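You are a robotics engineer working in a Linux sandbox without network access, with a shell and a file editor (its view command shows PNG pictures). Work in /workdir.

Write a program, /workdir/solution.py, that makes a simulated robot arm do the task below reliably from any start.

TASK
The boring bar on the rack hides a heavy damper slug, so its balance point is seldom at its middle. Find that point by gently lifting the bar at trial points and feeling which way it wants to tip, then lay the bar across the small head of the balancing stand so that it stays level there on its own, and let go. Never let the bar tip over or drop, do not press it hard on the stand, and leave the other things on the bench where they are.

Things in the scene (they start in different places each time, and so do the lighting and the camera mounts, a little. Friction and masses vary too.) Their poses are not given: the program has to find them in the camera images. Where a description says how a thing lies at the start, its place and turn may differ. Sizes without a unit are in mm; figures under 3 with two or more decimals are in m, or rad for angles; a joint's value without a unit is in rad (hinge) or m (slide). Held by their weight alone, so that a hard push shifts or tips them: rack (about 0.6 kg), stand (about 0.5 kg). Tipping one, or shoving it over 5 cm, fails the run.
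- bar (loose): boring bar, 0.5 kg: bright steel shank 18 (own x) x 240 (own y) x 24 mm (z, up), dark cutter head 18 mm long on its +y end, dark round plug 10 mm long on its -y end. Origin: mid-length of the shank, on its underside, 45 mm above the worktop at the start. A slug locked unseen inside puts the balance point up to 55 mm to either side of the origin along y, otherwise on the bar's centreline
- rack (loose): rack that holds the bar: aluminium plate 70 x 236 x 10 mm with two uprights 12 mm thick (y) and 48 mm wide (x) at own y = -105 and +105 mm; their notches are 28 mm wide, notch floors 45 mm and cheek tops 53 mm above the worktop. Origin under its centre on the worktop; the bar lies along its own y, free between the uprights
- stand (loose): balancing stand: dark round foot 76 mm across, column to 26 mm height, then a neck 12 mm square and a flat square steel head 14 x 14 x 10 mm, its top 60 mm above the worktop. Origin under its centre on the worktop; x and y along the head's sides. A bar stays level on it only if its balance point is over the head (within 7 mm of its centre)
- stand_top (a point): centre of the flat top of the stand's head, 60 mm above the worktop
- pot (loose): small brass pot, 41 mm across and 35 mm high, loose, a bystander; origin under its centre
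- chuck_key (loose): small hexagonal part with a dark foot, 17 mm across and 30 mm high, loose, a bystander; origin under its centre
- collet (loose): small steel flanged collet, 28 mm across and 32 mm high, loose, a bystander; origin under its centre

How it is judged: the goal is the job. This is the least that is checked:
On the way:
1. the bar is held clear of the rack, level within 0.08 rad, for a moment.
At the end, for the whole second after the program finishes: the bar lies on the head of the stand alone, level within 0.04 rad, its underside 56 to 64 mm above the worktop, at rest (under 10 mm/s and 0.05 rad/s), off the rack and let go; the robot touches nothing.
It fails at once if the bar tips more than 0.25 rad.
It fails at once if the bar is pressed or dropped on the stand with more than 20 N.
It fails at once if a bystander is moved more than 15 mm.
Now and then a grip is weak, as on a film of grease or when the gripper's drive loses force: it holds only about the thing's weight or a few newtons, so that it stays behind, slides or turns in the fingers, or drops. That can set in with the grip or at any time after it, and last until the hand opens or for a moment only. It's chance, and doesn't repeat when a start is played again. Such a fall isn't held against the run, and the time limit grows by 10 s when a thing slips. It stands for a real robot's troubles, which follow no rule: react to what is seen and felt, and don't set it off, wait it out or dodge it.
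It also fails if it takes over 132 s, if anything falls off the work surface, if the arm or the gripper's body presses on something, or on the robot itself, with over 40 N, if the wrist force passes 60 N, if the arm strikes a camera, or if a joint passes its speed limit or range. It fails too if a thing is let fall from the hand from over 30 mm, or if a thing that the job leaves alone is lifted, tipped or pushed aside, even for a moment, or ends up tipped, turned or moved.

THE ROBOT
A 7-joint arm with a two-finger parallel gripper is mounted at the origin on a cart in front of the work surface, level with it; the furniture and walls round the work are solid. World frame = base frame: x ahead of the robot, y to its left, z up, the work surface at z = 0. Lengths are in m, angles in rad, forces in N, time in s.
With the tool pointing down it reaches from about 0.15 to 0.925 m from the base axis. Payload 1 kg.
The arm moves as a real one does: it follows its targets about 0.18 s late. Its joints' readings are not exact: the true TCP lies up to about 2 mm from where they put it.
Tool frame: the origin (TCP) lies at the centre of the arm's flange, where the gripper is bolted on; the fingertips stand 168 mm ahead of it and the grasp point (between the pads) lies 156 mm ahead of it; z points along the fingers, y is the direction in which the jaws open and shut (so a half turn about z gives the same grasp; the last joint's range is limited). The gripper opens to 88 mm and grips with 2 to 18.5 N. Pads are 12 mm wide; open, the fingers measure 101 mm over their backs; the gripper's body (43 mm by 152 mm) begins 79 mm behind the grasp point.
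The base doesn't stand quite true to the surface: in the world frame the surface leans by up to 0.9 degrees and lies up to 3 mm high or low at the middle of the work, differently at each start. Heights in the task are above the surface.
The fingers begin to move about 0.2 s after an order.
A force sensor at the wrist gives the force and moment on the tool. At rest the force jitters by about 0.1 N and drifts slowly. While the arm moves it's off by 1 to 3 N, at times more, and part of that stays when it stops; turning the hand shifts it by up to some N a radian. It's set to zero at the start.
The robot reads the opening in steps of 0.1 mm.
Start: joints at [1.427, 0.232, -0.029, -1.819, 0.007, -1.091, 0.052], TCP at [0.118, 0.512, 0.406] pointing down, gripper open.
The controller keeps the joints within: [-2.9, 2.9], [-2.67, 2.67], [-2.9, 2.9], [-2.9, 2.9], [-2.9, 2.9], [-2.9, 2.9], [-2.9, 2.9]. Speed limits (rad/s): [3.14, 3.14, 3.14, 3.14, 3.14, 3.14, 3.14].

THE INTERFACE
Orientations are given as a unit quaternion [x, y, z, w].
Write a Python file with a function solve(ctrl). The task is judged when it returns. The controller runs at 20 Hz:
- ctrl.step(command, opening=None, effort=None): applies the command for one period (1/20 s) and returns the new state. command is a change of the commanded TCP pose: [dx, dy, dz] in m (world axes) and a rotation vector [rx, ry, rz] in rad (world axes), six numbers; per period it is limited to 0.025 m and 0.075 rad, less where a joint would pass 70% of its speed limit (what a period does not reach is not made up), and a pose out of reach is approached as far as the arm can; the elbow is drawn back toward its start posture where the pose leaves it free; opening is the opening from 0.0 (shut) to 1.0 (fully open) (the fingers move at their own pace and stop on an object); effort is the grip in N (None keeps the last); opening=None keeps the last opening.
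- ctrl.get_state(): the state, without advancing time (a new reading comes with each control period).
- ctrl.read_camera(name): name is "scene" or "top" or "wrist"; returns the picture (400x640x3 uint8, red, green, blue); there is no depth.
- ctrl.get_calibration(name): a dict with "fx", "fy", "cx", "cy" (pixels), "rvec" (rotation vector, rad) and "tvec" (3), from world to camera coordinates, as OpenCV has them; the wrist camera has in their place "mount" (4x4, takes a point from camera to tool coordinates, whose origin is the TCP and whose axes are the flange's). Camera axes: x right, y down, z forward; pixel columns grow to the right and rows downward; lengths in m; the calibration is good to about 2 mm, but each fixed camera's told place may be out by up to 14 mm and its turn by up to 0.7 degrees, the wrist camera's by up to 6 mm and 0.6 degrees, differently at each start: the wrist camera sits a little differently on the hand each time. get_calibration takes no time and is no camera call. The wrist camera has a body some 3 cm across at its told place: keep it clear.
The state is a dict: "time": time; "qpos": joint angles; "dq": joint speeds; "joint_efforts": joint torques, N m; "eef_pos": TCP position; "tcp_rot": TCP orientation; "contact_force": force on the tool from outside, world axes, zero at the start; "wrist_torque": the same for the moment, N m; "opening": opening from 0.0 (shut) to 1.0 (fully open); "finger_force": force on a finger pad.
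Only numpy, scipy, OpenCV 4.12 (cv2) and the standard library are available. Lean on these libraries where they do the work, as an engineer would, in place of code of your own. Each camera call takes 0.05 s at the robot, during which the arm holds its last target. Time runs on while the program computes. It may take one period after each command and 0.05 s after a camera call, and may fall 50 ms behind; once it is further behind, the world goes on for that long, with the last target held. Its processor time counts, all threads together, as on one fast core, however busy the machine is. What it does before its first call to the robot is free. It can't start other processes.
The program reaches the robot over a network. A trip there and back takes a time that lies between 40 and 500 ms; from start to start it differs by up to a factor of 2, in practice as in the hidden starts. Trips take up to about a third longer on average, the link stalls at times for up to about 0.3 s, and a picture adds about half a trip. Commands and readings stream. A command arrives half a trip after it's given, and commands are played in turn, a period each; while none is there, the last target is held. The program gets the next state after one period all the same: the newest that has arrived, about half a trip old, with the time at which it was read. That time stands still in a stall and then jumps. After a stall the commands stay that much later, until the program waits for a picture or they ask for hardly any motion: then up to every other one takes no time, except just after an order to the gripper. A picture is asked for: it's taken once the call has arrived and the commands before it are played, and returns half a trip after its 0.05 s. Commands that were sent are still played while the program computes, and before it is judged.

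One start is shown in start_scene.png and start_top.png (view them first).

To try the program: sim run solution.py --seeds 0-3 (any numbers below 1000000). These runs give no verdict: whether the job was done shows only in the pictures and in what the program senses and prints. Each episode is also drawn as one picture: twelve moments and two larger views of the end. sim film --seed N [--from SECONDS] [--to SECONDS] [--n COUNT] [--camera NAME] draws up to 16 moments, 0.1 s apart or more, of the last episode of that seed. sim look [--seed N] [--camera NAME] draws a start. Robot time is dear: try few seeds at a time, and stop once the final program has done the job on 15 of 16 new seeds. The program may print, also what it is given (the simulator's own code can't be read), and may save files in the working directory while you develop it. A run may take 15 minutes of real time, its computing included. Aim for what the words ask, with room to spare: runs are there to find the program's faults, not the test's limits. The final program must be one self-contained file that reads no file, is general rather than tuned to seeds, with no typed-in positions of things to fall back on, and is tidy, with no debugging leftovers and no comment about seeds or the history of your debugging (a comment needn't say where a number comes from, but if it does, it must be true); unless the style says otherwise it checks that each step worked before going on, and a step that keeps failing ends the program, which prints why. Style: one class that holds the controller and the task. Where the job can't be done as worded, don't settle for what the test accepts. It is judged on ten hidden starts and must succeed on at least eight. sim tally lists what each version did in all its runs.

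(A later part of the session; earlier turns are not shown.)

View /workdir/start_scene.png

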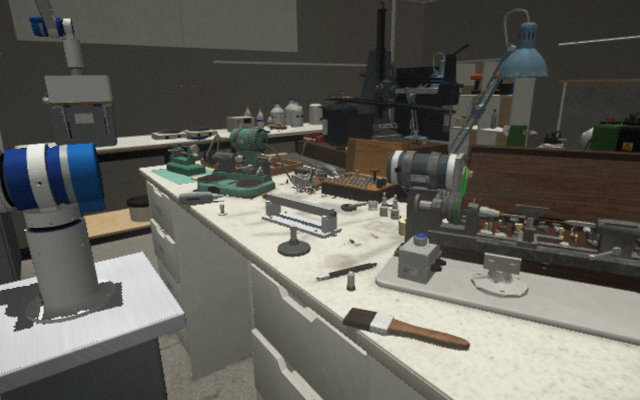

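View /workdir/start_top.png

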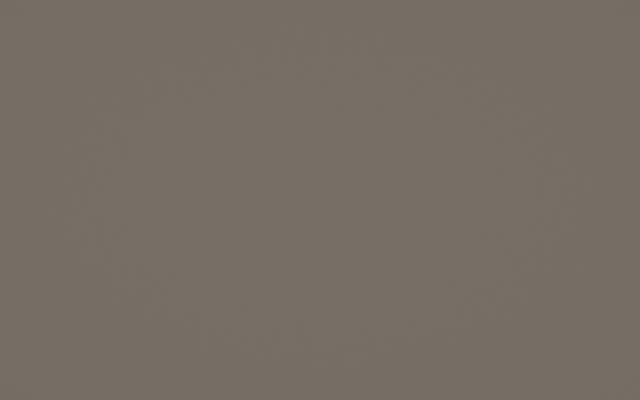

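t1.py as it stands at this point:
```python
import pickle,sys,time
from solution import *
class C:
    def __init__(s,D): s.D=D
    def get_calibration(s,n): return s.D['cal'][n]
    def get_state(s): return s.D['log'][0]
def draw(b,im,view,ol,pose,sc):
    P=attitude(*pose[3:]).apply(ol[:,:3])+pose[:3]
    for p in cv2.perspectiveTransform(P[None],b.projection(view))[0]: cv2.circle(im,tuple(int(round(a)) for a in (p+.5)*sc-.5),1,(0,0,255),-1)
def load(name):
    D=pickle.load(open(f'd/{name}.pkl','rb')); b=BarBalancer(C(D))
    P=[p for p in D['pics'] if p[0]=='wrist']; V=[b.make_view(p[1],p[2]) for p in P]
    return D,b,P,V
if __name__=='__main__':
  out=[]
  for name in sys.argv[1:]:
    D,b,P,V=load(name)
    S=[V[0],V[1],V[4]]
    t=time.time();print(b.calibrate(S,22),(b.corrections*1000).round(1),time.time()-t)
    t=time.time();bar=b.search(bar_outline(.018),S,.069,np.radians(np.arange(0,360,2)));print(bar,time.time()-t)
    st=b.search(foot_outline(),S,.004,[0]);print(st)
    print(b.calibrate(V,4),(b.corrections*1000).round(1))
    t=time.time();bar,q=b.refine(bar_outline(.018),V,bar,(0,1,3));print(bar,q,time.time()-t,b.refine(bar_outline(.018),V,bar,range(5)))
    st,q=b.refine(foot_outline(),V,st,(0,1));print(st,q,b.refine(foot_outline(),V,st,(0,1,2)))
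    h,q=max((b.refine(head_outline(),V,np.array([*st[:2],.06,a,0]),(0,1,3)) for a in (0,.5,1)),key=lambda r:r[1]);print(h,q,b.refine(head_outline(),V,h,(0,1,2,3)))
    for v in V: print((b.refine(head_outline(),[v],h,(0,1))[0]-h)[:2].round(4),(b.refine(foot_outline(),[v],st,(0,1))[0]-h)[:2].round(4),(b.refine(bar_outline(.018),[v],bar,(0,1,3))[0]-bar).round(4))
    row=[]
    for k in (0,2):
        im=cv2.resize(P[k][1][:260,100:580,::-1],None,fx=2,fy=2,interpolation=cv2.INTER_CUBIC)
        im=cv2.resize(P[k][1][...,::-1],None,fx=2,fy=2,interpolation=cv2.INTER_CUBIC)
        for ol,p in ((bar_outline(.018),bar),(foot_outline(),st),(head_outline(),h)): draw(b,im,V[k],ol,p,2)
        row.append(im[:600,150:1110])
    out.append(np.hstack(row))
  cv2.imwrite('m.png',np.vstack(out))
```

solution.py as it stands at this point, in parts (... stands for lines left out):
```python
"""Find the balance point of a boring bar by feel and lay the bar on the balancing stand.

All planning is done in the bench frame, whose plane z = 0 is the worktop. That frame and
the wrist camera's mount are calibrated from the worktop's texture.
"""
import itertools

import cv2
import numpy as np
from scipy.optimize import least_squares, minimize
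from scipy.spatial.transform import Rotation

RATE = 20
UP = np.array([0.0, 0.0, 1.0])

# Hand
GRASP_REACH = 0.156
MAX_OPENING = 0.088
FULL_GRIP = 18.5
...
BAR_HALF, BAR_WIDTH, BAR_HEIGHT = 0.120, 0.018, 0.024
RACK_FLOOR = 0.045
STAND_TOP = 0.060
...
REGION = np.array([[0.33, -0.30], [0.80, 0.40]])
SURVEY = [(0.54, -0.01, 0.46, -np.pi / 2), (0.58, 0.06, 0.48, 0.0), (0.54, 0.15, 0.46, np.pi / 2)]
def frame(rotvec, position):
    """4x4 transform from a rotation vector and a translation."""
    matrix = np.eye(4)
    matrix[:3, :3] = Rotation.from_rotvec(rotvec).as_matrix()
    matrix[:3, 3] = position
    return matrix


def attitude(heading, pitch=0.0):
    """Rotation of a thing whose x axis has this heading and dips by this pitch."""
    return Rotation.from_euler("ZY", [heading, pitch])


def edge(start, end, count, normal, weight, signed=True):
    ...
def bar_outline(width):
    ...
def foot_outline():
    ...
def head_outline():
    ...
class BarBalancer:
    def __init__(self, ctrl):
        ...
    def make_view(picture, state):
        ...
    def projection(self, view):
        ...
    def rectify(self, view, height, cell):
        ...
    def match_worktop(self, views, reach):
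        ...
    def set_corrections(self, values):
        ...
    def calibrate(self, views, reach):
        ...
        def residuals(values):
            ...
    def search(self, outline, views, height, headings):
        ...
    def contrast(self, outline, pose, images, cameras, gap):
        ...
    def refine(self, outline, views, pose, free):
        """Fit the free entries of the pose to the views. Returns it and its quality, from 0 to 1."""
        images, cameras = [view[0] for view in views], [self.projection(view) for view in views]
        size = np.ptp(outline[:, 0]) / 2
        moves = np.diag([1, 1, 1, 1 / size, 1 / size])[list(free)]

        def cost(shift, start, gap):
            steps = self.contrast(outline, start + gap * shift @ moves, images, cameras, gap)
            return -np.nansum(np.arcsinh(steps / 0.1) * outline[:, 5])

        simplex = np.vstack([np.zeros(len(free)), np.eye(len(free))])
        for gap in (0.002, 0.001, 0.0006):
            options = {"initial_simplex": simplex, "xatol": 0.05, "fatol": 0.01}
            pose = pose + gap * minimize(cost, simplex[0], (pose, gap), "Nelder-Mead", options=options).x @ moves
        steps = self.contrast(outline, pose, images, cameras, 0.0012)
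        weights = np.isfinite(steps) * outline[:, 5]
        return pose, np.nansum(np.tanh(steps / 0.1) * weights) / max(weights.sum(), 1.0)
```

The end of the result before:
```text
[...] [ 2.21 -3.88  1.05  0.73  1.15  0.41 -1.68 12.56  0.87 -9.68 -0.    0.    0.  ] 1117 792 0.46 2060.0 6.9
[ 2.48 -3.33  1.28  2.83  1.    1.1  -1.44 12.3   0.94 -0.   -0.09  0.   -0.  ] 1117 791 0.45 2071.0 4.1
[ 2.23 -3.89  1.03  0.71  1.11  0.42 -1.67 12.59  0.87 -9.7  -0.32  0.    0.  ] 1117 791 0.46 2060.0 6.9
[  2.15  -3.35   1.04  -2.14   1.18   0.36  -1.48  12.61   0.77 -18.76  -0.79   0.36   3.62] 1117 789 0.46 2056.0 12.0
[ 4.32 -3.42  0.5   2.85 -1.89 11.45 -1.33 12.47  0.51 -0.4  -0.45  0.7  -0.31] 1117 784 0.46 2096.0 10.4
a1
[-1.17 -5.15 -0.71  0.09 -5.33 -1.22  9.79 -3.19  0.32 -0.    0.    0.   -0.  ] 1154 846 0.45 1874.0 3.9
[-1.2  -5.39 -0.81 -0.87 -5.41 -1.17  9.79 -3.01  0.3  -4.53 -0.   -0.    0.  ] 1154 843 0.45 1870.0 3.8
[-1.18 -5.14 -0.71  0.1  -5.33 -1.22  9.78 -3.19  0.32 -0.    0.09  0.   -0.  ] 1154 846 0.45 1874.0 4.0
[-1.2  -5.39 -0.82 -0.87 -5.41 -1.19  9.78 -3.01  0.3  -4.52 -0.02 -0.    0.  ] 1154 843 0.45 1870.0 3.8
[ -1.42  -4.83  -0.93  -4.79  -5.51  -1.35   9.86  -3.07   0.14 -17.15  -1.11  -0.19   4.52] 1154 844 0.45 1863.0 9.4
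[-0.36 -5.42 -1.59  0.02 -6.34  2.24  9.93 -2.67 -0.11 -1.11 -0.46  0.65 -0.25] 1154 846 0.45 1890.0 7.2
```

```bash
cd /workdir; cat > solution.py <<'E'
"""Find the balance point of a boring bar by feel and lay the bar on the balancing stand.

1. Survey the bench with the wrist camera. The worktop's texture calibrates the camera's mount
   and the bench frame (z = 0 is the worktop, z is straight up), in which everything is planned.
2. Lift the bar a few millimetres at trial points. The moment at the wrist, over the weight,
   says how far away the balance point is; go on until a trial confirms the one before it.
3. Carry the bar over the stand, lower it until the stand takes its weight, let go and look.
   A bar that slips out of the fingers is found again and picked up from where it lies.

A pose is (x, y, z, heading, pitch) in the bench frame. The bar's pose is that of the middle of
its top face, with x toward the cutter head.
"""
import itertools
from collections import namedtuple

import cv2
import numpy as np
from scipy.optimize import least_squares, minimize
from scipy.spatial.transform import Rotation

RATE = 20
UP = np.array([0.0, 0.0, 1.0])

# The hand
GRASP_REACH = 0.156
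MAX_OPENING = 0.088
JAWS_CLEAR = 0.038
GRIP = 18.5

# The things
BAR_HALF, BAR_WIDTH, BAR_HEIGHT = 0.120, 0.018, 0.024
BALANCE_RANGE = 0.060
LEAST_WEIGHT = 2.5
RACK_FLOOR = 0.045
STAND_TOP, FOOT_RIM = 0.060, 0.004

# The handling
GRASP_HEIGHT = 0.017      # above the bar's underside, so that the fingertips stay above it too
TRIAL_LIFT = 0.006        # the bar stays within the rack's notches
BALANCED = 0.003          # a lever shorter than this counts as balanced
CARRY_CLEARANCE = 0.014   # above the stand's head
CREEP = 0.0006            # m/s; the arm is stiff and its readings are late
MAX_TRIALS, MAX_PICKUPS = 7, 3

# The part of the bench that is searched, and the (x, y, z, heading) of the hand for the survey
REGION = np.array([[0.30, -0.30], [0.80, 0.40]])
SURVEY = [(0.54, 0.01, 0.31, -np.pi / 2), (0.58, 0.06, 0.33, 0.0), (0.54, 0.13, 0.31, np.pi / 2)]
GOOD_FIT = 0.5

View = namedtuple("View", "image blue tcp")


def frame(rotvec, position):
    """4x4 transform from a rotation vector and a translation."""
    matrix = np.eye(4)
    matrix[:3, :3] = Rotation.from_rotvec(rotvec).as_matrix()
    matrix[:3, 3] = position
    return matrix


def attitude(heading, pitch=0.0):
    """Rotation of a thing whose x axis has this heading and dips by this pitch."""
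    return Rotation.from_euler("ZY", [heading, pitch])


def heading_and_pitch(axis):
    return np.arctan2(axis[1], axis[0]), np.arctan2(-axis[2], np.hypot(axis[0], axis[1]))


def edge(start, end, count, normal, weight, signed=True):
    """Outline points as rows (x, y, z, nx, ny, weight, signed); a signed normal points to the bright side."""
    return np.hstack([np.linspace(start, end, count), np.tile([*normal, weight / count, signed], (count, 1))])


def shank_outline(half_length, width, weight):
    """The long edges of the shank's top face, which are slightly rounded off."""
    return np.vstack([edge((-half_length, s * width / 2, -0.0015), (half_length, s * width / 2, -0.0015),
                           24, (0, s), weight / 2, signed=False) for s in (-1, 1)])


BAR_OUTLINE = np.vstack(
    [shank_outline(0.115, BAR_WIDTH, 0.44),
     edge((0.138, -0.005, -0.005), (0.138, 0.005, -0.005), 4, (1, 0), 0.08),
     edge((-0.130, -0.004, -0.007), (-0.130, 0.004, -0.007), 4, (-1, 0), 0.08)]
    + [edge((s * BAR_HALF, -0.005, -0.0015), (s * BAR_HALF, 0.005, -0.0015), 5, (-s, 0), 0.16) for s in (-1, 1)]
    + [edge((0.124, s * 0.008, -0.005), (0.134, s * 0.008, -0.005), 4, (0, s), 0.04) for s in (-1, 1)])
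FOOT_OUTLINE = np.array([(0.038 * np.cos(a), 0.038 * np.sin(a), 0, np.cos(a), np.sin(a), 1 / 60, True)
                         for a in np.linspace(0, 2 * np.pi, 60, endpoint=False)])
HEAD_OUTLINE = np.vstack([edge((0.007 * c + 0.005 * s, 0.007 * s - 0.005 * c, 0),
                               (0.007 * c - 0.005 * s, 0.007 * s + 0.005 * c, 0), 8, (-c, -s), 0.25)
                          for c, s in ((1, 0), (0, 1), (-1, 0), (0, -1))])


class BarBalancer:
    """Holds the controller and what is known of the task. A step that cannot succeed raises RuntimeError."""

    def __init__(self, ctrl):
        self.ctrl = ctrl
        camera = ctrl.get_calibration("wrist")
        self.intrinsics = np.array([[camera["fx"], 0, camera["cx"]], [0, camera["fy"], camera["cy"]], [0, 0, 1]])
        self.told_mount = np.array(camera["mount"])
        self.mount = self.told_mount
        self.bench = np.eye(4)         # bench frame to world
        self.state = ctrl.get_state()
        self.target_pos = np.array(self.state["eef_pos"])
        self.target_rot = Rotation.from_quat(self.state["tcp_rot"])

        self.bar = None                # pose
        self.stand = None              # (x, y) of its head
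        self.balance = 0.0             # best guess of the balance point, along the bar from its middle
        self.weight = None             # felt at the last trial that lifted the bar
        self.touch_margin = 0.0025     # doubt about the height at which the bar meets the stand
        self.tare = None               # wrench on the empty hand
        self.hang = GRASP_HEIGHT       # from the grasp point down to the held bar's underside
        self.seat = None               # the held bar's top in the tool frame, when the jaws closed
        self.width = BAR_WIDTH         # of the bar between the jaws

    # ------------------------------------------------------------------ the task

    def run(self):
        self.find_things()
        for _ in range(MAX_PICKUPS):
            lever = self.find_balance()
            if self.carry_to_stand() and self.lay_on_stand(lever):
                self.bar, quality = self.refine(BAR_OUTLINE, [self.look_at_bar()], self.bar, range(5))
                if quality > GOOD_FIT and self.bar_is_on_stand():
                    return
            print("The bar got away; looking for it.")
            self.find_fallen_bar()
            if self.bar_is_on_stand():
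                return
        raise RuntimeError("the bar keeps getting away")

    def find_things(self):
        """Calibrate the camera and locate the stand and the bar on its rack."""
        views = self.survey(SURVEY)
        self.calibrate(views, reach=22)
        self.bar = self.search(BAR_OUTLINE, views, RACK_FLOOR + BAR_HEIGHT, np.radians(np.arange(0, 360, 2)))
        self.fit_bar(views, free=(0, 1, 3))
        stand_view = self.look_at_stand(views)
        views += [stand_view, self.look_at_bar()]
        self.calibrate(views, reach=8)
        self.fit_stand(stand_view)
        self.fit_bar(views, free=(0, 1, 3))

    def find_fallen_bar(self):
        """Locate the bar wherever it has come to lie, and the stand, which it may have struck."""
        self.set_jaws(JAWS_CLEAR)
        point = self.grasp_point()
        self.move([*point[:2], 0.2], self.hand_attitude(level=True), speed=0.15)
        self.step(opening=1.0)
        views = self.survey(SURVEY[1:])
        headings = self.bar[3] + np.radians(np.arange(-60, 61, 2))
        guesses = [pose for view in views for height in (0.024, 0.046, 0.068, 0.084)
                   for pose in self.look_alikes(self.search(BAR_OUTLINE, [view], height, headings), view)]
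        guesses.sort(key=lambda pose: -self.quality(BAR_OUTLINE, views, pose, gap=0.003))
        fits = [self.refine(BAR_OUTLINE, views, pose, range(5)) for pose in guesses[:12]]
        self.bar = max(fits, key=lambda fit: fit[1])[0]
        self.fit_bar(views, free=range(5))
        stand_view = self.look_at_stand(views)
        self.fit_stand(stand_view)
        self.fit_bar(views + [stand_view, self.look_at_bar()], free=range(5))
        self.touch_margin = 0.005

    def bar_is_on_stand(self):
        centre = self.point_on_bar(self.balance, 0.0)
        return (np.linalg.norm(centre[:2] - self.stand) < 0.012 and abs(self.bar[4]) < 0.08
                and abs(centre[2] - BAR_HEIGHT - STAND_TOP) < 0.007)

    def find_balance(self):
        """Make trial lifts until the bar hangs balanced in the hand. Returns the lever that is left."""
        self.reach_for_bar()
        for _ in range(MAX_TRIALS):
            spot, rotation = self.balance, self.hand_attitude()
            point = self.point_on_bar(spot, self.hang - BAR_HEIGHT)
            self.move(point, rotation, speed=0.06)
            self.grasp()
            self.move(point + TRIAL_LIFT * UP, rotation, speed=0.012)
            weight, centre = self.weigh()
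            slide = self.measure_slide() if self.holding() else TRIAL_LIFT
            if weight < LEAST_WEIGHT:
                print(f"Trial at {1000 * spot:+.1f} mm: the bar stayed behind.")
            else:
                along = attitude(self.bar[3]).apply([1, 0, 0])[:2]
                lever = (centre - self.grasp_point()[:2]) @ along
                print(f"Trial at {1000 * spot:+.1f} mm: {weight:.2f} N, lever {1000 * lever:+.1f} mm, "
                      f"slid {1000 * slide:.1f} mm.")
                same_weight = self.weight is not None and abs(weight - self.weight) < 0.15 * weight
                firm = slide < 0.0025 and self.state["finger_force"] > 0.6 * GRIP
                self.weight = weight
                self.balance = np.clip(spot + lever, -BALANCE_RANGE, BALANCE_RANGE)
                if abs(lever) < BALANCED and same_weight and firm:
                    return lever
                self.lower(max(TRIAL_LIFT - slide, 0.0), speed=0.005, until=self.tare[2] + 2.0)
                self.settle(tolerance=0.004)
            self.set_jaws(JAWS_CLEAR)
        raise RuntimeError("the trial lifts do not settle on a balance point")

    def reach_for_bar(self):
        """Bring the open fingers down on either side of the bar, as deep as there is room."""
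        rotation = self.hand_attitude()
        point = self.point_on_bar(self.balance, GRASP_HEIGHT - BAR_HEIGHT)
        point[2] = max(point[2], GRASP_HEIGHT)
        self.step(opening=JAWS_CLEAR / MAX_OPENING, effort=GRIP)
        self.move(point + 0.03 * UP, rotation)
        self.move(point + 0.008 * UP, rotation, speed=0.05)
        if self.lower(0.008, speed=0.005, until=self.feel(0.2)[2] + 4.0):
            self.move(self.grasp_point() + 0.002 * UP, rotation)
            self.hang = self.grasp_point()[2] - self.point_on_bar(self.balance, -BAR_HEIGHT)[2]
        else:
            self.hang = point[2] - self.point_on_bar(self.balance, -BAR_HEIGHT)[2]
        if self.hang > GRASP_HEIGHT + 0.011:
            raise RuntimeError("there is no room for the fingers beside the bar")

    def grasp(self):
        """Zero the force sensor, close the jaws and note how the bar sits between them."""
        self.tare = self.feel(0.8)
        self.set_jaws(0.0)
        if not self.holding():
            raise RuntimeError("the jaws did not close on the bar")
        self.width = self.state["opening"] * MAX_OPENING
        view = self.look()
        self.seat = np.array([0, 0, GRASP_REACH + self.hang - BAR_HEIGHT, 1])
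        pose, _ = self.refine(shank_outline(0.035, self.width, 1.0), [view], self.seated_pose(view), free=(1, 3))
        self.seat = np.linalg.inv(view.tcp) @ self.bench @ np.append(pose[:3], 1)

    def carry_to_stand(self):
        """Raise the bar, level it and take it over the stand. False if it is lost on the way."""
        height = STAND_TOP + CARRY_CLEARANCE + self.hang
        start, level = self.grasp_point(), self.hand_attitude(level=True)
        start[2] = max(start[2], height)
        for point, rotation, speed in ((start, self.hand_attitude(), 0.06), ([*self.stand, height], level, 0.15)):
            if not self.move(point, rotation, speed, turn_rate=0.3, laden=True):
                return False
        return True

    def lay_on_stand(self, lever):
        """Put the balance point on the head, let go and draw back. False if the bar is lost first."""
        along, level = attitude(self.bar[3]).apply([1, 0, 0])[:2], self.hand_attitude(level=True)
        weight, centre = self.weigh()
        if not self.holding():
            return False
        slide = self.measure_slide()
        if weight > 0.8 * self.weight:
            felt = (centre - self.grasp_point()[:2]) @ along
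            lever = (lever + felt) / 2 if abs(felt - lever) < BALANCED else felt
            gap = min(slide + self.touch_margin, CARRY_CLEARANCE)
            print(f"Over the stand: lever {1000 * felt:+.1f} mm, slid {1000 * slide:.1f} mm.")
            if not self.move([*(self.stand - lever * along), STAND_TOP + self.hang + gap], level, 0.03, laden=True):
                return False
        relieved = self.tare[2] - 0.6 * self.weight
        floor = STAND_TOP + self.hang - 0.005
        while self.feel(0.15)[2] < relieved:
            if not self.lower(self.grasp_point()[2] - floor, CREEP, until=relieved):
                raise RuntimeError("the stand does not take the bar's weight")
        if not self.holding():
            return False
        self.set_jaws(JAWS_CLEAR)
        self.bar = np.array([*(self.stand - self.balance * along), STAND_TOP + BAR_HEIGHT, self.bar[3], 0.0])
        self.move(self.grasp_point() + 0.04 * UP, level, speed=0.06)
        return True

    def point_on_bar(self, along, above_top):
        return self.bar[:3] + attitude(*self.bar[3:]).apply([along, 0, above_top])

    def hand_attitude(self, level=False):
        """The hand lined up with the bar, whichever way round keeps the wrist within its range."""
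        heading, pitch = self.bar[3], 0.0 if level else self.bar[4]
        if np.cos(heading - np.pi / 4) < 0:
            heading, pitch = heading + np.pi, -pitch
        return attitude(heading, pitch)

    # ------------------------------------------------------------------ moving and feeling

    def step(self, shift=(0, 0, 0), turn=(0, 0, 0), **jaws):
        """One control period; shift and turn are in world axes. True if a fresh reading came."""
        before = self.state["time"]
        self.state = self.ctrl.step(np.append(shift, turn).astype(float), **jaws)
        self.target_pos = self.target_pos + shift
        self.target_rot = Rotation.from_rotvec(turn) * self.target_rot
        return self.state["time"] > before

    def grasp_point(self):
        """The commanded grasp point, in the bench frame."""
        point = self.target_pos + self.target_rot.apply(GRASP_REACH * UP)
        return np.linalg.solve(self.bench, np.append(point, 1))[:3]

    def holding(self):
        return 0.012 < self.state["opening"] * MAX_OPENING < 0.031

    def move(self, point, rotation, speed=0.3, turn_rate=1.3, laden=False):
        """Bring the grasp point to rest at a bench point. When laden, stop and say False if the bar is lost."""
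        goal_rot = Rotation.from_matrix(self.bench[:3, :3]) * rotation * Rotation.from_rotvec([np.pi, 0, 0])
        goal_pos = (self.bench @ np.append(point, 1))[:3] - goal_rot.apply(GRASP_REACH * UP)
        shift, turn = goal_pos - self.target_pos, (goal_rot * self.target_rot.inv()).as_rotvec()
        distance = np.linalg.norm(shift)
        seconds = max(np.pi / 2 * max(distance / speed, np.linalg.norm(turn) / turn_rate), 2.5 * np.sqrt(distance))
        for share in np.diff(-np.cos(np.linspace(0, np.pi, int(seconds * RATE) + 2)) / 2):
            if laden and not self.holding():
                return False
            self.step(share * shift, share * turn)
        self.settle()
        return not laden or self.holding()

    def settle(self, tolerance=0.0015):
        """Wait until the readings show the arm at rest at its target."""
        for _ in range(4 * RATE):
            self.step()
            off = np.linalg.norm(self.state["eef_pos"] - self.target_pos)
            turned = (Rotation.from_quat(self.state["tcp_rot"]) * self.target_rot.inv()).magnitude()
            if off < tolerance and turned < 0.01 and np.abs(self.state["dq"]).max() < 0.015:
                return
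        raise RuntimeError("the arm does not reach its target")

    def lower(self, distance, speed, until):
        """Go straight down at most this far. True if stopped by the upward force passing until."""
        fresh = True
        while distance > 1e-6:
            stride = min(speed / RATE, distance) if fresh else 0.0
            fresh = self.step(-stride * self.bench[:3, 2])
            distance -= stride
            if self.state["contact_force"] @ self.bench[:3, 2] > until:
                return True
        return False

    def set_jaws(self, gap):
        """Open the jaws to this gap, or close them, and wait until they have done so."""
        self.step(opening=gap / MAX_OPENING, effort=GRIP)
        for _ in range(3 * RATE):
            before = self.state["opening"]
            if self.step() and abs(self.state["opening"] - before) < 0.005:
                now = self.state["opening"] * MAX_OPENING
                if abs(now - gap) < 0.003 or (gap == 0 and now < JAWS_CLEAR - 0.005):
                    return
        raise RuntimeError("the jaws do not follow their order")

    def feel(self, seconds):
        """Mean force and moment at the wrist, in bench axes."""
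        readings = []
        while len(readings) < seconds * RATE:
            if self.step():
                readings.append([self.state["contact_force"], self.state["wrist_torque"]])
        return (np.mean(readings, axis=0) @ self.bench[:3, :3]).ravel()

    def weigh(self):
        """The weight that hangs from the hand, and the (x, y) on the bench that it acts over."""
        load = self.feel(1.0) - self.tare
        tcp = np.linalg.solve(self.bench, np.append(self.state["eef_pos"], 1))
        return -load[2], tcp[:2] + np.array([load[4], -load[3]]) / max(-load[2], LEAST_WEIGHT)

    # ------------------------------------------------------------------ looking

    def look(self):
        """A picture from the resting hand, as log brightness. Blue is the last channel to wash out."""
        picture = self.ctrl.read_camera("wrist").astype(np.float32)
        self.step()
        tcp = frame(Rotation.from_quat(self.state["tcp_rot"]).as_rotvec(), self.state["eef_pos"])
        return View(np.log(picture.mean(axis=2) + 8), np.log(picture @ np.float32([0.1, 0.2, 0.7]) + 8), tcp)

    def survey(self, stations):
        views = []
        for *point, heading in stations:
            self.move(point, attitude(heading))
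            views.append(self.look())
        return views

    def look_at_stand(self, views):
        """Find the stand in these views and take a close picture of it."""
        foot = self.search(FOOT_OUTLINE, views, FOOT_RIM, [0.0])
        foot, quality = self.refine(FOOT_OUTLINE, views, foot, free=(0, 1))
        if quality < GOOD_FIT:
            raise RuntimeError("the stand is not to be seen")
        self.stand = foot[:2]
        self.move([*self.stand, 0.15], self.hand_attitude(level=True))
        return self.look()

    def look_at_bar(self):
        """Take a picture of the whole bar from straight above it."""
        rotation = self.hand_attitude(level=True)
        self.move(self.bar[:3] + rotation.apply([0.04, self.mount[1, 3], 0.15]), rotation)
        return self.look()

    def fit_stand(self, view):
        foot, quality = self.refine(FOOT_OUTLINE, [view], np.array([*self.stand, FOOT_RIM, 0, 0]), free=(0, 1))
        if quality < GOOD_FIT:
            raise RuntimeError("the stand is not to be seen from close by")
        fits = [self.refine(HEAD_OUTLINE, [view], np.array([*foot[:2], STAND_TOP, heading, 0]), free=(0, 1, 3))
                for heading in np.radians([0, 30, 60])]
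        head, quality = max(fits, key=lambda fit: fit[1])
        head_is_clear = quality > GOOD_FIT and np.linalg.norm(head[:2] - foot[:2]) < 0.002
        self.stand = (head[:2] + foot[:2]) / 2 if head_is_clear else foot[:2]

    def fit_bar(self, views, free):
        self.bar, quality = self.refine(BAR_OUTLINE, views, self.bar, free)
        if quality < GOOD_FIT:
            raise RuntimeError("the bar is not to be seen")

    def seated_pose(self, view):
        """The pose of the gripped part of the bar, if it sits in the hand as it did at first."""
        tcp = np.linalg.solve(self.bench, view.tcp)
        return np.array([*(tcp @ self.seat)[:3], *heading_and_pitch(tcp[:3, 0])])

    def measure_slide(self):
        """How far the bar has slid down between the fingers."""
        view, outline = self.look(), shank_outline(0.035, self.width, 1.0)
        seated = self.seated_pose(view)
        fits = [self.refine(outline, [view], seated - [0, 0, drop, 0, 0], free=(2, 3))[0]
                for drop in (0.0, 0.005, 0.010)]
        best = max(fits, key=lambda pose: self.sharpness(outline, [view], pose, gap=0.0006))
        return float(np.clip(seated[2] - best[2], 0.0, CARRY_CLEARANCE))

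    # ------------------------------------------------------------------ calibration

    def projection(self, tcp):
        """3x4 matrix from the bench frame to the pixels of a picture taken at this TCP pose."""
        return self.intrinsics @ np.linalg.solve(tcp @ self.mount, self.bench)[:3]

    def rectify(self, image, tcp, height, cell):
        """The image resampled on a level grid over REGION (NaN where unseen), and the grid-to-pixel map."""
        grid = np.array([[cell, 0, REGION[0, 0]], [0, cell, REGION[0, 1]], [0, 0, height], [0, 0, 1]])
        homography = self.projection(tcp) @ grid
        size = tuple(round(n) for n in (REGION[1] - REGION[0]) / cell)
        flags = cv2.INTER_LINEAR | cv2.WARP_INVERSE_MAP
        return cv2.warpPerspective(image, homography, size, flags=flags, borderValue=np.nan), homography

    def match_worktop(self, views, reach):
        """(i, j, pixels in view i, pixels in view j) of like patches of worktop, sought within reach mm."""
        textures, seen, to_pixels = [], [], []
        for view in views:
            flat, homography = self.rectify(view.blue, view.tcp, 0.0, 0.001)
            fine, coarse = (cv2.GaussianBlur(np.nan_to_num(flat), (0, 0), sigma) for sigma in (1, 4))
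            textures.append(np.tanh((fine - coarse) / 0.03))
            seen.append(cv2.erode(np.isfinite(flat).astype(np.uint8), np.ones((41, 41), np.uint8)))
            to_pixels.append(homography)
        half, wide = 16, 16 + reach
        rows, columns = textures[0].shape
        matches = []
        for i, j in itertools.combinations(range(len(views)), 2):
            pairs = []
            for v, u in itertools.product(range(wide, rows - wide, 26), range(wide, columns - wide, 26)):
                if not (seen[i][v, u] and seen[j][v, u]):
                    continue
                fit = cv2.matchTemplate(textures[j][v - wide:v + wide + 1, u - wide:u + wide + 1],
                                        textures[i][v - half:v + half + 1, u - half:u + half + 1],
                                        cv2.TM_CCOEFF_NORMED)
                _, best, _, (p, q) = cv2.minMaxLoc(fit)
                if best > 0.65 and 0 < p < 2 * reach and 0 < q < 2 * reach:
                    du, dv = ((a - c) / (2 * (a - 2 * b + c) - 1e-6)
                              for a, b, c in (fit[q, p - 1:p + 2], fit[q - 1:q + 2, p]))
                    pairs.append([(u, v), (u + p - reach + du, v + q - reach + dv)])
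            if pairs:
                pairs = np.array(pairs, float)
                matches.append((i, j, cv2.perspectiveTransform(pairs[:, :1], to_pixels[i]),
                                cv2.perspectiveTransform(pairs[:, 1:], to_pixels[j])))
        return matches

    def calibrate(self, views, reach):
        """Fit the camera's mount and the bench frame so that the views agree on the worktop."""
        matches = self.match_worktop(views, reach)
        middle = np.append(REGION.mean(axis=0), 0)
        # Likely size of each unknown: the mount's turn and shift, the worktop's lean and height,
        # and the turn and shift by which the arm misreads each view's pose.
        spread = np.array([0.006] * 3 + [0.003] * 3 + [0.01, 0.01, 0.002] + ([0.001] * 3 + [0.0003] * 3) * len(views))

        def gaps(values):
            self.mount = self.told_mount @ frame(values[:3], values[3:6])
            self.bench = frame([*values[6:8], 0], middle + values[8] * UP) @ frame([0, 0, 0], -middle)
            to_worktop = [np.linalg.inv(self.projection(view.tcp @ frame(*error))[:, [0, 1, 3]])
                          for view, error in zip(views, values[9:].reshape(-1, 2, 3))]
            return np.concatenate([np.empty(0)] + [
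                (cv2.perspectiveTransform(a, to_worktop[i]) - cv2.perspectiveTransform(b, to_worktop[j])).ravel()
                for i, j, a, b in matches])

        def residuals(values, scale):
            """Cauchy loss on the matches, plain squares on the unknowns."""
            scaled = gaps(values) / scale
            return np.concatenate([values / spread, np.sign(scaled) * np.sqrt(np.log1p(scaled ** 2))])

        values = np.zeros(len(spread))
        for scale in (0.003, 0.0004):
            values = least_squares(residuals, values, x_scale=spread, ftol=1e-5, args=(scale,)).x
        agreeing = np.count_nonzero(np.hypot(*gaps(values).reshape(-1, 2).T) < 0.001)
        if agreeing < 30:
            raise RuntimeError("the pictures do not agree on the worktop, so the camera cannot be calibrated")

    # ------------------------------------------------------------------ fitting outlines

    def search(self, outline, views, height, headings):
        """The best level pose of an outline anywhere in REGION, at this height and one of these headings."""
        cell, pad = 0.002, 72
        # Edge directions as complex numbers; squaring them drops their sign.
        signed_edges, unsigned_edges = 0, 0
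        for view in views:
            flat = cv2.GaussianBlur(self.rectify(view.image, view.tcp, height, cell)[0], (0, 0), 0.7)
            gradient = np.nan_to_num(cv2.Sobel(flat, -1, 1, 0) + 1j * cv2.Sobel(flat, -1, 0, 1)) / 4
            gradient = np.pad(gradient / np.hypot(np.abs(gradient), 0.1), pad)
            signed_edges, unsigned_edges = signed_edges + gradient, unsigned_edges + gradient ** 2
        rows, columns = flat.shape
        best, pose = -np.inf, None
        for heading in headings:
            turn = np.exp(1j * heading)
            score, fields = np.zeros((rows, columns), np.float32), {}
            for x, y, _, nx, ny, weight, signed in outline:
                if (nx, ny, signed) not in fields:
                    back = np.complex64(np.conj(turn * complex(nx, ny)))
                    fields[nx, ny, signed] = (signed_edges * back if signed else unsigned_edges * back ** 2).real.copy()
                at = turn * complex(x, y) / cell
                u, v = pad + round(at.real), pad + round(at.imag)
                score += np.float32(weight) * fields[nx, ny, signed][v:v + rows, u:u + columns]
            _, peak, _, where = cv2.minMaxLoc(score)
            if peak > best:
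                best, pose = peak, np.array([*(REGION[0] + cell * np.array(where)), height, heading, 0.0])
        return pose

    def look_alikes(self, pose, view):
        """Poses of the bar, with its ends at other heights, that look like this one in this view."""
        eye = np.linalg.solve(self.bench, view.tcp @ self.mount)[:3, 3]
        rays = pose[:3] + attitude(*pose[3:]).apply([[-BAR_HALF, 0, 0], [BAR_HALF, 0, 0]]) - eye
        for heights in itertools.product(np.arange(0.018, 0.11, 0.006), repeat=2):
            plug, cutter = eye + rays * ((np.array(heights) - eye[2]) / rays[:, 2])[:, None]
            if abs(np.linalg.norm(cutter - plug) - 2 * BAR_HALF) < 0.005:
                yield np.array([*(plug + cutter) / 2, *heading_and_pitch(cutter - plug)])

    def contrast(self, outline, views, pose, gap):
        """Step in log brightness across each outline point in each view; NaN where out of frame."""
        across = gap * np.pad(outline[:, 3:5], ((0, 0), (0, 1)))
        points = attitude(*pose[3:]).apply(np.vstack([outline[:, :3] + across, outline[:, :3] - across])) + pose[:3]
        steps = []
        for view in views:
            pixels = cv2.perspectiveTransform(points[None], self.projection(view.tcp)).astype(np.float32)
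            bright, dark = cv2.remap(view.image, pixels, None, cv2.INTER_LINEAR, borderValue=np.nan).reshape(2, -1)
            steps.append(np.where(outline[:, 6], bright - dark, np.abs(bright - dark)))
        return np.array(steps)

    def sharpness(self, outline, views, pose, gap):
        """A score that peaks where the outline lies right on the edges."""
        return np.nansum(np.arcsinh(self.contrast(outline, views, pose, gap) / 0.1) * outline[:, 5])

    def quality(self, outline, views, pose, gap):
        """The share of the outline, where it is in frame, that lies on a clear edge."""
        steps = self.contrast(outline, views, pose, gap)
        weights = np.isfinite(steps) * outline[:, 5]
        return np.nansum(np.tanh(steps / 0.1) * weights) / max(weights.sum(), 1.0)

    def refine(self, outline, views, pose, free):
        """Fit a pose to the views; free picks from its own x, y, z, heading, pitch. Returns pose and quality."""
        moves = np.eye(5) / (np.ptp(outline[:, 0]) / 2)
        moves[:3, :3] = attitude(*pose[3:]).as_matrix().T
        moves = moves[list(free)]
        simplex = np.vstack([np.zeros(len(moves)), np.eye(len(moves))])
        options = {"initial_simplex": simplex, "xatol": 0.05, "fatol": 0.01}

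        def cost(shift, start, gap):
            return -self.sharpness(outline, views, start + gap * shift @ moves, gap)

        for gap in (0.002, 0.001, 0.0006):
            pose = pose + gap * minimize(cost, simplex[0], (pose, gap), "Nelder-Mead", options=options).x @ moves
        return pose, self.quality(outline, views, pose, gap=0.0012)


def solve(ctrl):
    try:
        BarBalancer(ctrl).run()
        print("The bar is balanced on the stand.")
    except RuntimeError as reason:
        print(f"Stopped: {reason}.")
E
cat > devtail.py <<'E'

import pickle,os,traceback
class Rec:
    def __init__(s,c): s.c=c;s.log=[];s.pics=[];s.pend=None
    def get_calibration(s,n): return s.c.get_calibration(n)
    def get_state(s): return s.c.get_state()
    def read_camera(s,n): s.pend=s.c.read_camera(n); return s.pend
    def step(s,*a,**k):
        st=s.c.step(*a,**k); s.log.append(st)
        if s.pend is not None: s.pics.append(('wrist',s.pend,st,'')); s.pend=None
        return st
class Dev(BarBalancer):
    def t(s): return f"[{s.state['time']:.1f}]"
    def calibrate(s,v,reach):
        super().calibrate(v,reach); d=np.linalg.inv(s.told_mount)@s.mount
        if reach<10: print(s.t(),'cal',(d[:3,3]*1e3).round(1),(Rotation.from_matrix(d[:3,:3]).as_rotvec()*1e3).round(1),(s.bench[:2,2]*1e3).round(1))
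    def fit_bar(s,views,free):
        try: super().fit_bar(views,free)
        finally: print(s.t(),'bar',s.bar.round(4),round(s.quality(BAR_OUTLINE,views,s.bar,.0012),2))
    def fit_stand(s,v):
        a=s.stand; super().fit_stand(v); print(s.t(),'stand',s.stand.round(4),((s.stand-a)*1e3).round(1))
    def set_jaws(s,gap):
        if gap>0 and s.tare is not None and s.grasp_point()[2]>.07:
            print(s.t(),'release: height err',round((s.grasp_point()[2]-s.hang-STAND_TOP)*1e3,1))
        n=len(s.ctrl.log); super().set_jaws(gap)
        if gap>0 and s.tare is not None: print(s.t(),'  max support',round(max(l['contact_force'][2] for l in s.ctrl.log[n-10:])-s.tare[2]+(s.weight or 0),1))
        else: print(s.t(),'  closed',round(s.state['opening']*88,1),round(s.state['finger_force'],1))
    def grasp(s):
        super().grasp(); print('     seat y',round(s.seat[1]*1e3,1))
    def bar_is_on_stand(s):
        c=s.point_on_bar(s.balance,0); print(s.t(),'final',(attitude(s.bar[3]).inv().apply(c-[*s.stand,.084])*1e3).round(1),round(s.bar[4],3)); return super().bar_is_on_stand()
#HOOK
def solve(ctrl):
    np.set_printoptions(suppress=True)
    r=Rec(ctrl);b=Dev(r)
    try:
        b.run(); print('DONE')
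    except RuntimeError as e: print('STOPPED',e)
    finally:
        name=f"r{abs(hash(round(float(r.log[0]['wrist_torque'][0]),9)))%100000}"; print(name)
        pickle.dump(dict(log=r.log,pics=r.pics,cal={'wrist':ctrl.get_calibration('wrist')}),open(f'd/{name}.pkl','wb'))
E
cat solution.py devtail.py > dev.py; sim run dev.py --seeds 1-3
```

```text
seed 1: ran (9.1 s)
  peaks (forces smoothed over 0.04 s; joint_speed as a share of its limit): {'wrist_N': 0.19, 'joint_speed': 0.2}
  printed:
    STOPPED the arm does not reach its target
    r90222
seed 2: ran (9.07 s)
  peaks (forces smoothed over 0.04 s; joint_speed as a share of its limit): {'wrist_N': 0.17, 'joint_speed': 0.2}
  printed:
    STOPPED the arm does not reach its target
    r55861
seed 3: ran (9.09 s)
  peaks (forces smoothed over 0.04 s; joint_speed as a share of its limit): {'wrist_N': 0.18, 'joint_speed': 0.2}
  printed:
    STOPPED the arm does not reach its target
    r61039
seed 1 drawn, picture: /workdir/pics/film_8_1.png
seed 2 drawn, picture: /workdir/pics/film_8_2.png
seed 3 drawn, picture: /workdir/pics/film_8_3.png
3 run
```

```bash
cd /workdir; python3 -c "
import pickle,numpy as np
from scipy.spatial.transform import Rotation as R
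np.set_printoptions(precision=4,suppress=True,linewidth=200)
for l in pickle.load(open('d/r90222.pkl','rb'))['log'][::8]: print(round(l['time'],2),l['eef_pos'],R.from_quat(l['tcp_rot']).as_euler('ZYX'),l['qpos'],l['dq'])"
```

```text
0.0 [0.118  0.5117 0.4056] [ 1.3441  0.001  -3.1415] [ 1.4275  0.2322 -0.0286 -1.8195  0.0076 -1.091   0.0521] [-0.0007 -0.0001  0.0011  0.0001  0.0003  0.0009  0.0008]
0.25 [0.118  0.5117 0.4056] [ 1.3441  0.0009 -3.1415] [ 1.4275  0.2322 -0.0286 -1.8195  0.0075 -1.091   0.0521] [ 0.      0.      0.     -0.0004 -0.0001  0.     -0.0003]
0.65 [0.1235 0.505  0.407 ] [ 1.3028 -0.0004 -3.1415] [ 1.4243  0.2231 -0.0395 -1.8282  0.0099 -1.0901  0.0784] [-0.0291 -0.0602 -0.0752 -0.0678  0.0136  0.0045  0.1487]
1.05 [0.1511 0.4725 0.4109] [ 1.1162 -0.0002  3.1413] [ 1.4014  0.1842 -0.0881 -1.8694  0.0178 -1.0887  0.1903] [-0.0922 -0.1337 -0.1706 -0.1352  0.0214  0.0006  0.405 ]
1.44 [0.1998 0.4152 0.4179] [ 0.7821 -0.0015  3.1415] [ 1.3463  0.1246 -0.1697 -1.9252  0.0229 -1.0923  0.3853] [-0.1966 -0.1586 -0.2388 -0.1341  0.0024 -0.0258  0.5717]
1.85 [0.2668 0.3359 0.4275] [ 0.3205 -0.0012 -3.1405] [ 1.2374  0.0695 -0.2743 -1.9641  0.0212 -1.1091  0.6339] [-0.3381 -0.0942 -0.2673 -0.0404 -0.0076 -0.0554  0.6218]
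2.25 [0.3393 0.2477 0.4376] [-0.1862  0.0002 -3.1407] [ 1.0772  0.0575 -0.3792 -1.9543  0.0243 -1.1334  0.8745] [-0.4518  0.0414 -0.2501  0.1093  0.0371 -0.0619  0.5683]
2.64 [0.4095 0.1637 0.448 ] [-0.6747  0.0007 -3.1403] [ 0.8905  0.1064 -0.4632 -1.8869  0.0531 -1.1592  1.083 ] [-0.4882  0.1869 -0.1704  0.2261  0.1066 -0.0708  0.4982]
3.04 [0.4713 0.0898 0.457 ] [-1.1043  0.0005 -3.1408] [ 0.7032  0.1903 -0.5078 -1.7864  0.1    -1.1895  1.2702] [-0.4341  0.2122 -0.0517  0.2576  0.1127 -0.0808  0.4375]
3.45 [0.516  0.0342 0.4638] [-1.4193 -0.0009 -3.1406] [ 0.5496  0.2624 -0.5092 -1.6935  0.1343 -1.2195  1.4282] [-0.3097  0.1286  0.054   0.1803  0.0473 -0.0601  0.3213]
3.84 [0.5375 0.012  0.4662] [-1.5566 -0.0006 -3.1415] [ 0.457   0.2914 -0.4673 -1.6476  0.1369 -1.2352  1.518 ] [-0.1633  0.0085  0.1395  0.0367 -0.0381 -0.0142  0.1241]
4.25 [0.5405 0.0103 0.4667] [-1.5702 -0.001  -3.1415] [ 0.4061  0.282  -0.4073 -1.6476  0.1159 -1.236   1.5453] [-0.109  -0.0385  0.1415 -0.0255 -0.0518 -0.0005  0.0437]
4.64 [0.5401 0.0099 0.4664] [-1.5708 -0.0009  3.1414] [ 0.3658  0.2696 -0.3555 -1.6559  0.0975 -1.234   1.5607] [-0.0965 -0.0277  0.1235 -0.0173 -0.0429  0.0038  0.0347]
5.03 [0.5401 0.0099 0.4664] [-1.5708 -0.0009  3.1414] [ 0.3304  0.2599 -0.3103 -1.6621  0.0823 -1.2328  1.5733] [-0.0856 -0.0231  0.1078 -0.0135 -0.0352  0.0019  0.0292]
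5.44 [0.54   0.0099 0.4664] [-1.5708 -0.0009  3.1415] [ 0.2979  0.2515 -0.2694 -1.6677  0.0693 -1.232   1.5843] [-0.0743 -0.0186  0.0934 -0.0129 -0.0284  0.001   0.0245]
5.84 [0.5401 0.0099 0.4664] [-1.5708 -0.001   3.1414] [ 0.2701  0.245  -0.2347 -1.6724  0.0588 -1.2314  1.5932] [-0.065  -0.015   0.0807 -0.0107 -0.0246  0.0006  0.021 ]
6.24 [0.5401 0.0099 0.4664] [-1.5708 -0.0009  3.1415] [ 0.2458  0.2395 -0.2048 -1.6766  0.0502 -1.2309  1.6008] [-0.0564 -0.0126  0.0696 -0.0087 -0.0199  0.0005  0.0166]
6.65 [0.5401 0.0099 0.4664] [-1.5709 -0.0009  3.1415] [ 0.2243  0.2349 -0.1784 -1.6802  0.0428 -1.2306  1.6072] [-0.0488 -0.0102  0.0601 -0.0075 -0.0169  0.0012  0.0141]
7.04 [0.5401 0.0099 0.4664] [-1.5708 -0.0009  3.1414] [ 0.2064  0.2312 -0.1564 -1.6833  0.0369 -1.2303  1.6124] [-0.0428 -0.0088  0.0517 -0.0067 -0.0138  0.0008  0.0123]
```

```bash
cd /workdir; python3 - <<'E'
s=open('solution.py').read()
a=s.index('    def settle(');b=s.index('    def lower(')
s=s[:a]+'''    def settle(self, tolerance=0.0015):
        """Wait until the readings show the hand at rest at its target. The elbow may go on drifting."""
        errors = []
        for _ in range(4 * RATE):
            if self.step():
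                turned = (Rotation.from_quat(self.state["tcp_rot"]) * self.target_rot.inv()).as_rotvec()
                errors.append(np.append(self.state["eef_pos"] - self.target_pos, 0.2 * turned))
                at_rest = len(errors) >= 4 and np.ptp(errors[-4:], axis=0).max() < 0.0003
                if at_rest and np.abs(errors[-1]).max() < tolerance:
                    return
        raise RuntimeError("the arm does not reach its target")

'''+s[b:]
open('solution.py','w').write(s)
E
cat solution.py devtail.py > dev.py; sim run dev.py --seeds 1-3
```

```text
seed 1: ran (75.78 s, 1.49 s of it while the program computed)
  peaks (forces smoothed over 0.04 s; joint_speed as a share of its limit): {'wrist_N': 4.94, 'joint_speed': 0.37}
  printed:
    [12.7] bar [ 0.6346 -0.0511  0.069   1.7101  0.    ] 0.73
    [19.5] cal [ 3.5 -3.3  1.4] [ 2.8 -1.   8.5] [11.8  1.7]
    [19.5] stand [0.5372 0.1181] [0.9 0.4]
    [19.5] bar [ 0.6345 -0.0518  0.069   1.7013  0.    ] 0.78
    [28.0]   closed 17.8 18.5
         seat y -0.8
    Trial at +0.0 mm: 4.81 N, lever +32.5 mm, slid 3.0 mm.
    [34.6]   max support 5.3
    [38.0]   closed 17.8 18.5
         seat y -1.4
    Trial at +32.5 mm: 4.82 N, lever -0.7 mm, slid 6.3 mm.
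    [43.2]   max support 5.0
    [46.1]   closed 17.8 18.5
         seat y -0.7
    Trial at +31.8 mm: 4.56 N, lever -0.1 mm, slid 2.5 mm.
    Over the stand: lever +0.5 mm, slid 3.6 mm.
    [68.5] release: height err -0.4
    [69.4]   max support 9.3
    [74.0] final [-0.6 -0.2 -2.1] 0.02
    DONE
    r90222
seed 2: ran (59.85 s, 1.41 s of it while the program computed)
  peaks (forces smoothed over 0.04 s; joint_speed as a share of its limit): {'wrist_N': 4.99, 'joint_speed': 0.37}
  printed:
    [12.2] bar [0.5449 0.0312 0.069  1.4056 0.    ] 0.64
    [18.5] cal [-1.1 -5.1 -0.9] [ 0.4 -5.6 -0.4] [ -3.7 -10. ]
    [18.5] stand [0.643  0.1915] [2.6 1.4]
    [18.5] bar [0.5444 0.0286 0.069  1.3933 0.    ] 0.87
    [26.6]   closed 17.8 18.5
         seat y -0.3
    Trial at +0.0 mm: 4.91 N, lever +19.6 mm, slid 0.0 mm.
    [33.3]   max support 5.4
    [36.3]   closed 17.8 18.5
         seat y -0.2
    Trial at +19.6 mm: 4.71 N, lever +0.3 mm, slid 0.0 mm.
    Over the stand: lever +0.0 mm, slid 0.0 mm.
    [52.8] release: height err -0.7
    [53.8]   max support 6.9
    [58.2] final [-0.1  0.4 -1.5] 0.006
    DONE
    r55861
seed 3: ran (59.77 s, 1.32 s of it while the program computed)
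  peaks (forces smoothed over 0.04 s; joint_speed as a share of its limit): {'wrist_N': 5.34, 'joint_speed': 0.37}
  printed:
    [12.3] bar [ 0.5936 -0.0588  0.069   1.5824  0.    ] 0.86
    [18.7] cal [-0.9 -0.5  0.8] [3.1 1.6 7.4] [-15.6  -3.8]
    [18.7] stand [0.4292 0.0112] [-1.4  0.6]
    [18.7] bar [ 0.5933 -0.0607  0.069   1.5708  0.    ] 0.85
    [26.8]   closed 17.8 18.5
         seat y 0.4
    Trial at +0.0 mm: 5.07 N, lever +10.8 mm, slid 0.0 mm.
    [33.4]   max support 5.5
    [36.2]   closed 17.8 18.5
         seat y 0.5
    Trial at +10.8 mm: 4.88 N, lever +0.6 mm, slid 0.0 mm.
    Over the stand: lever -0.7 mm, slid 0.0 mm.
    [52.5] release: height err -0.5
    [53.4]   max support 10.0
    [58.1] final [ 0.2 -0.1 -1.6] 0.01
    DONE
    r61039
seed 1 drawn, picture: /workdir/pics/film_11_1.png
seed 2 drawn, picture: /workdir/pics/film_11_2.png
seed 3 drawn, picture: /workdir/pics/film_11_3.png
3 run
```

View /workdir/pics/film_11_1.png

```bash
cd /workdir; python3 -c "
import pickle,numpy as np,cv2
P=pickle.load(open('d/r90222.pkl','rb'))['pics']
cv2.imwrite('m.png',np.hstack([cv2.resize(P[k][1][:,200:330,::-1],None,fx=2,fy=2,interpolation=cv2.INTER_CUBIC) for k in range(5,12)]))"
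```

View /workdir/m.png

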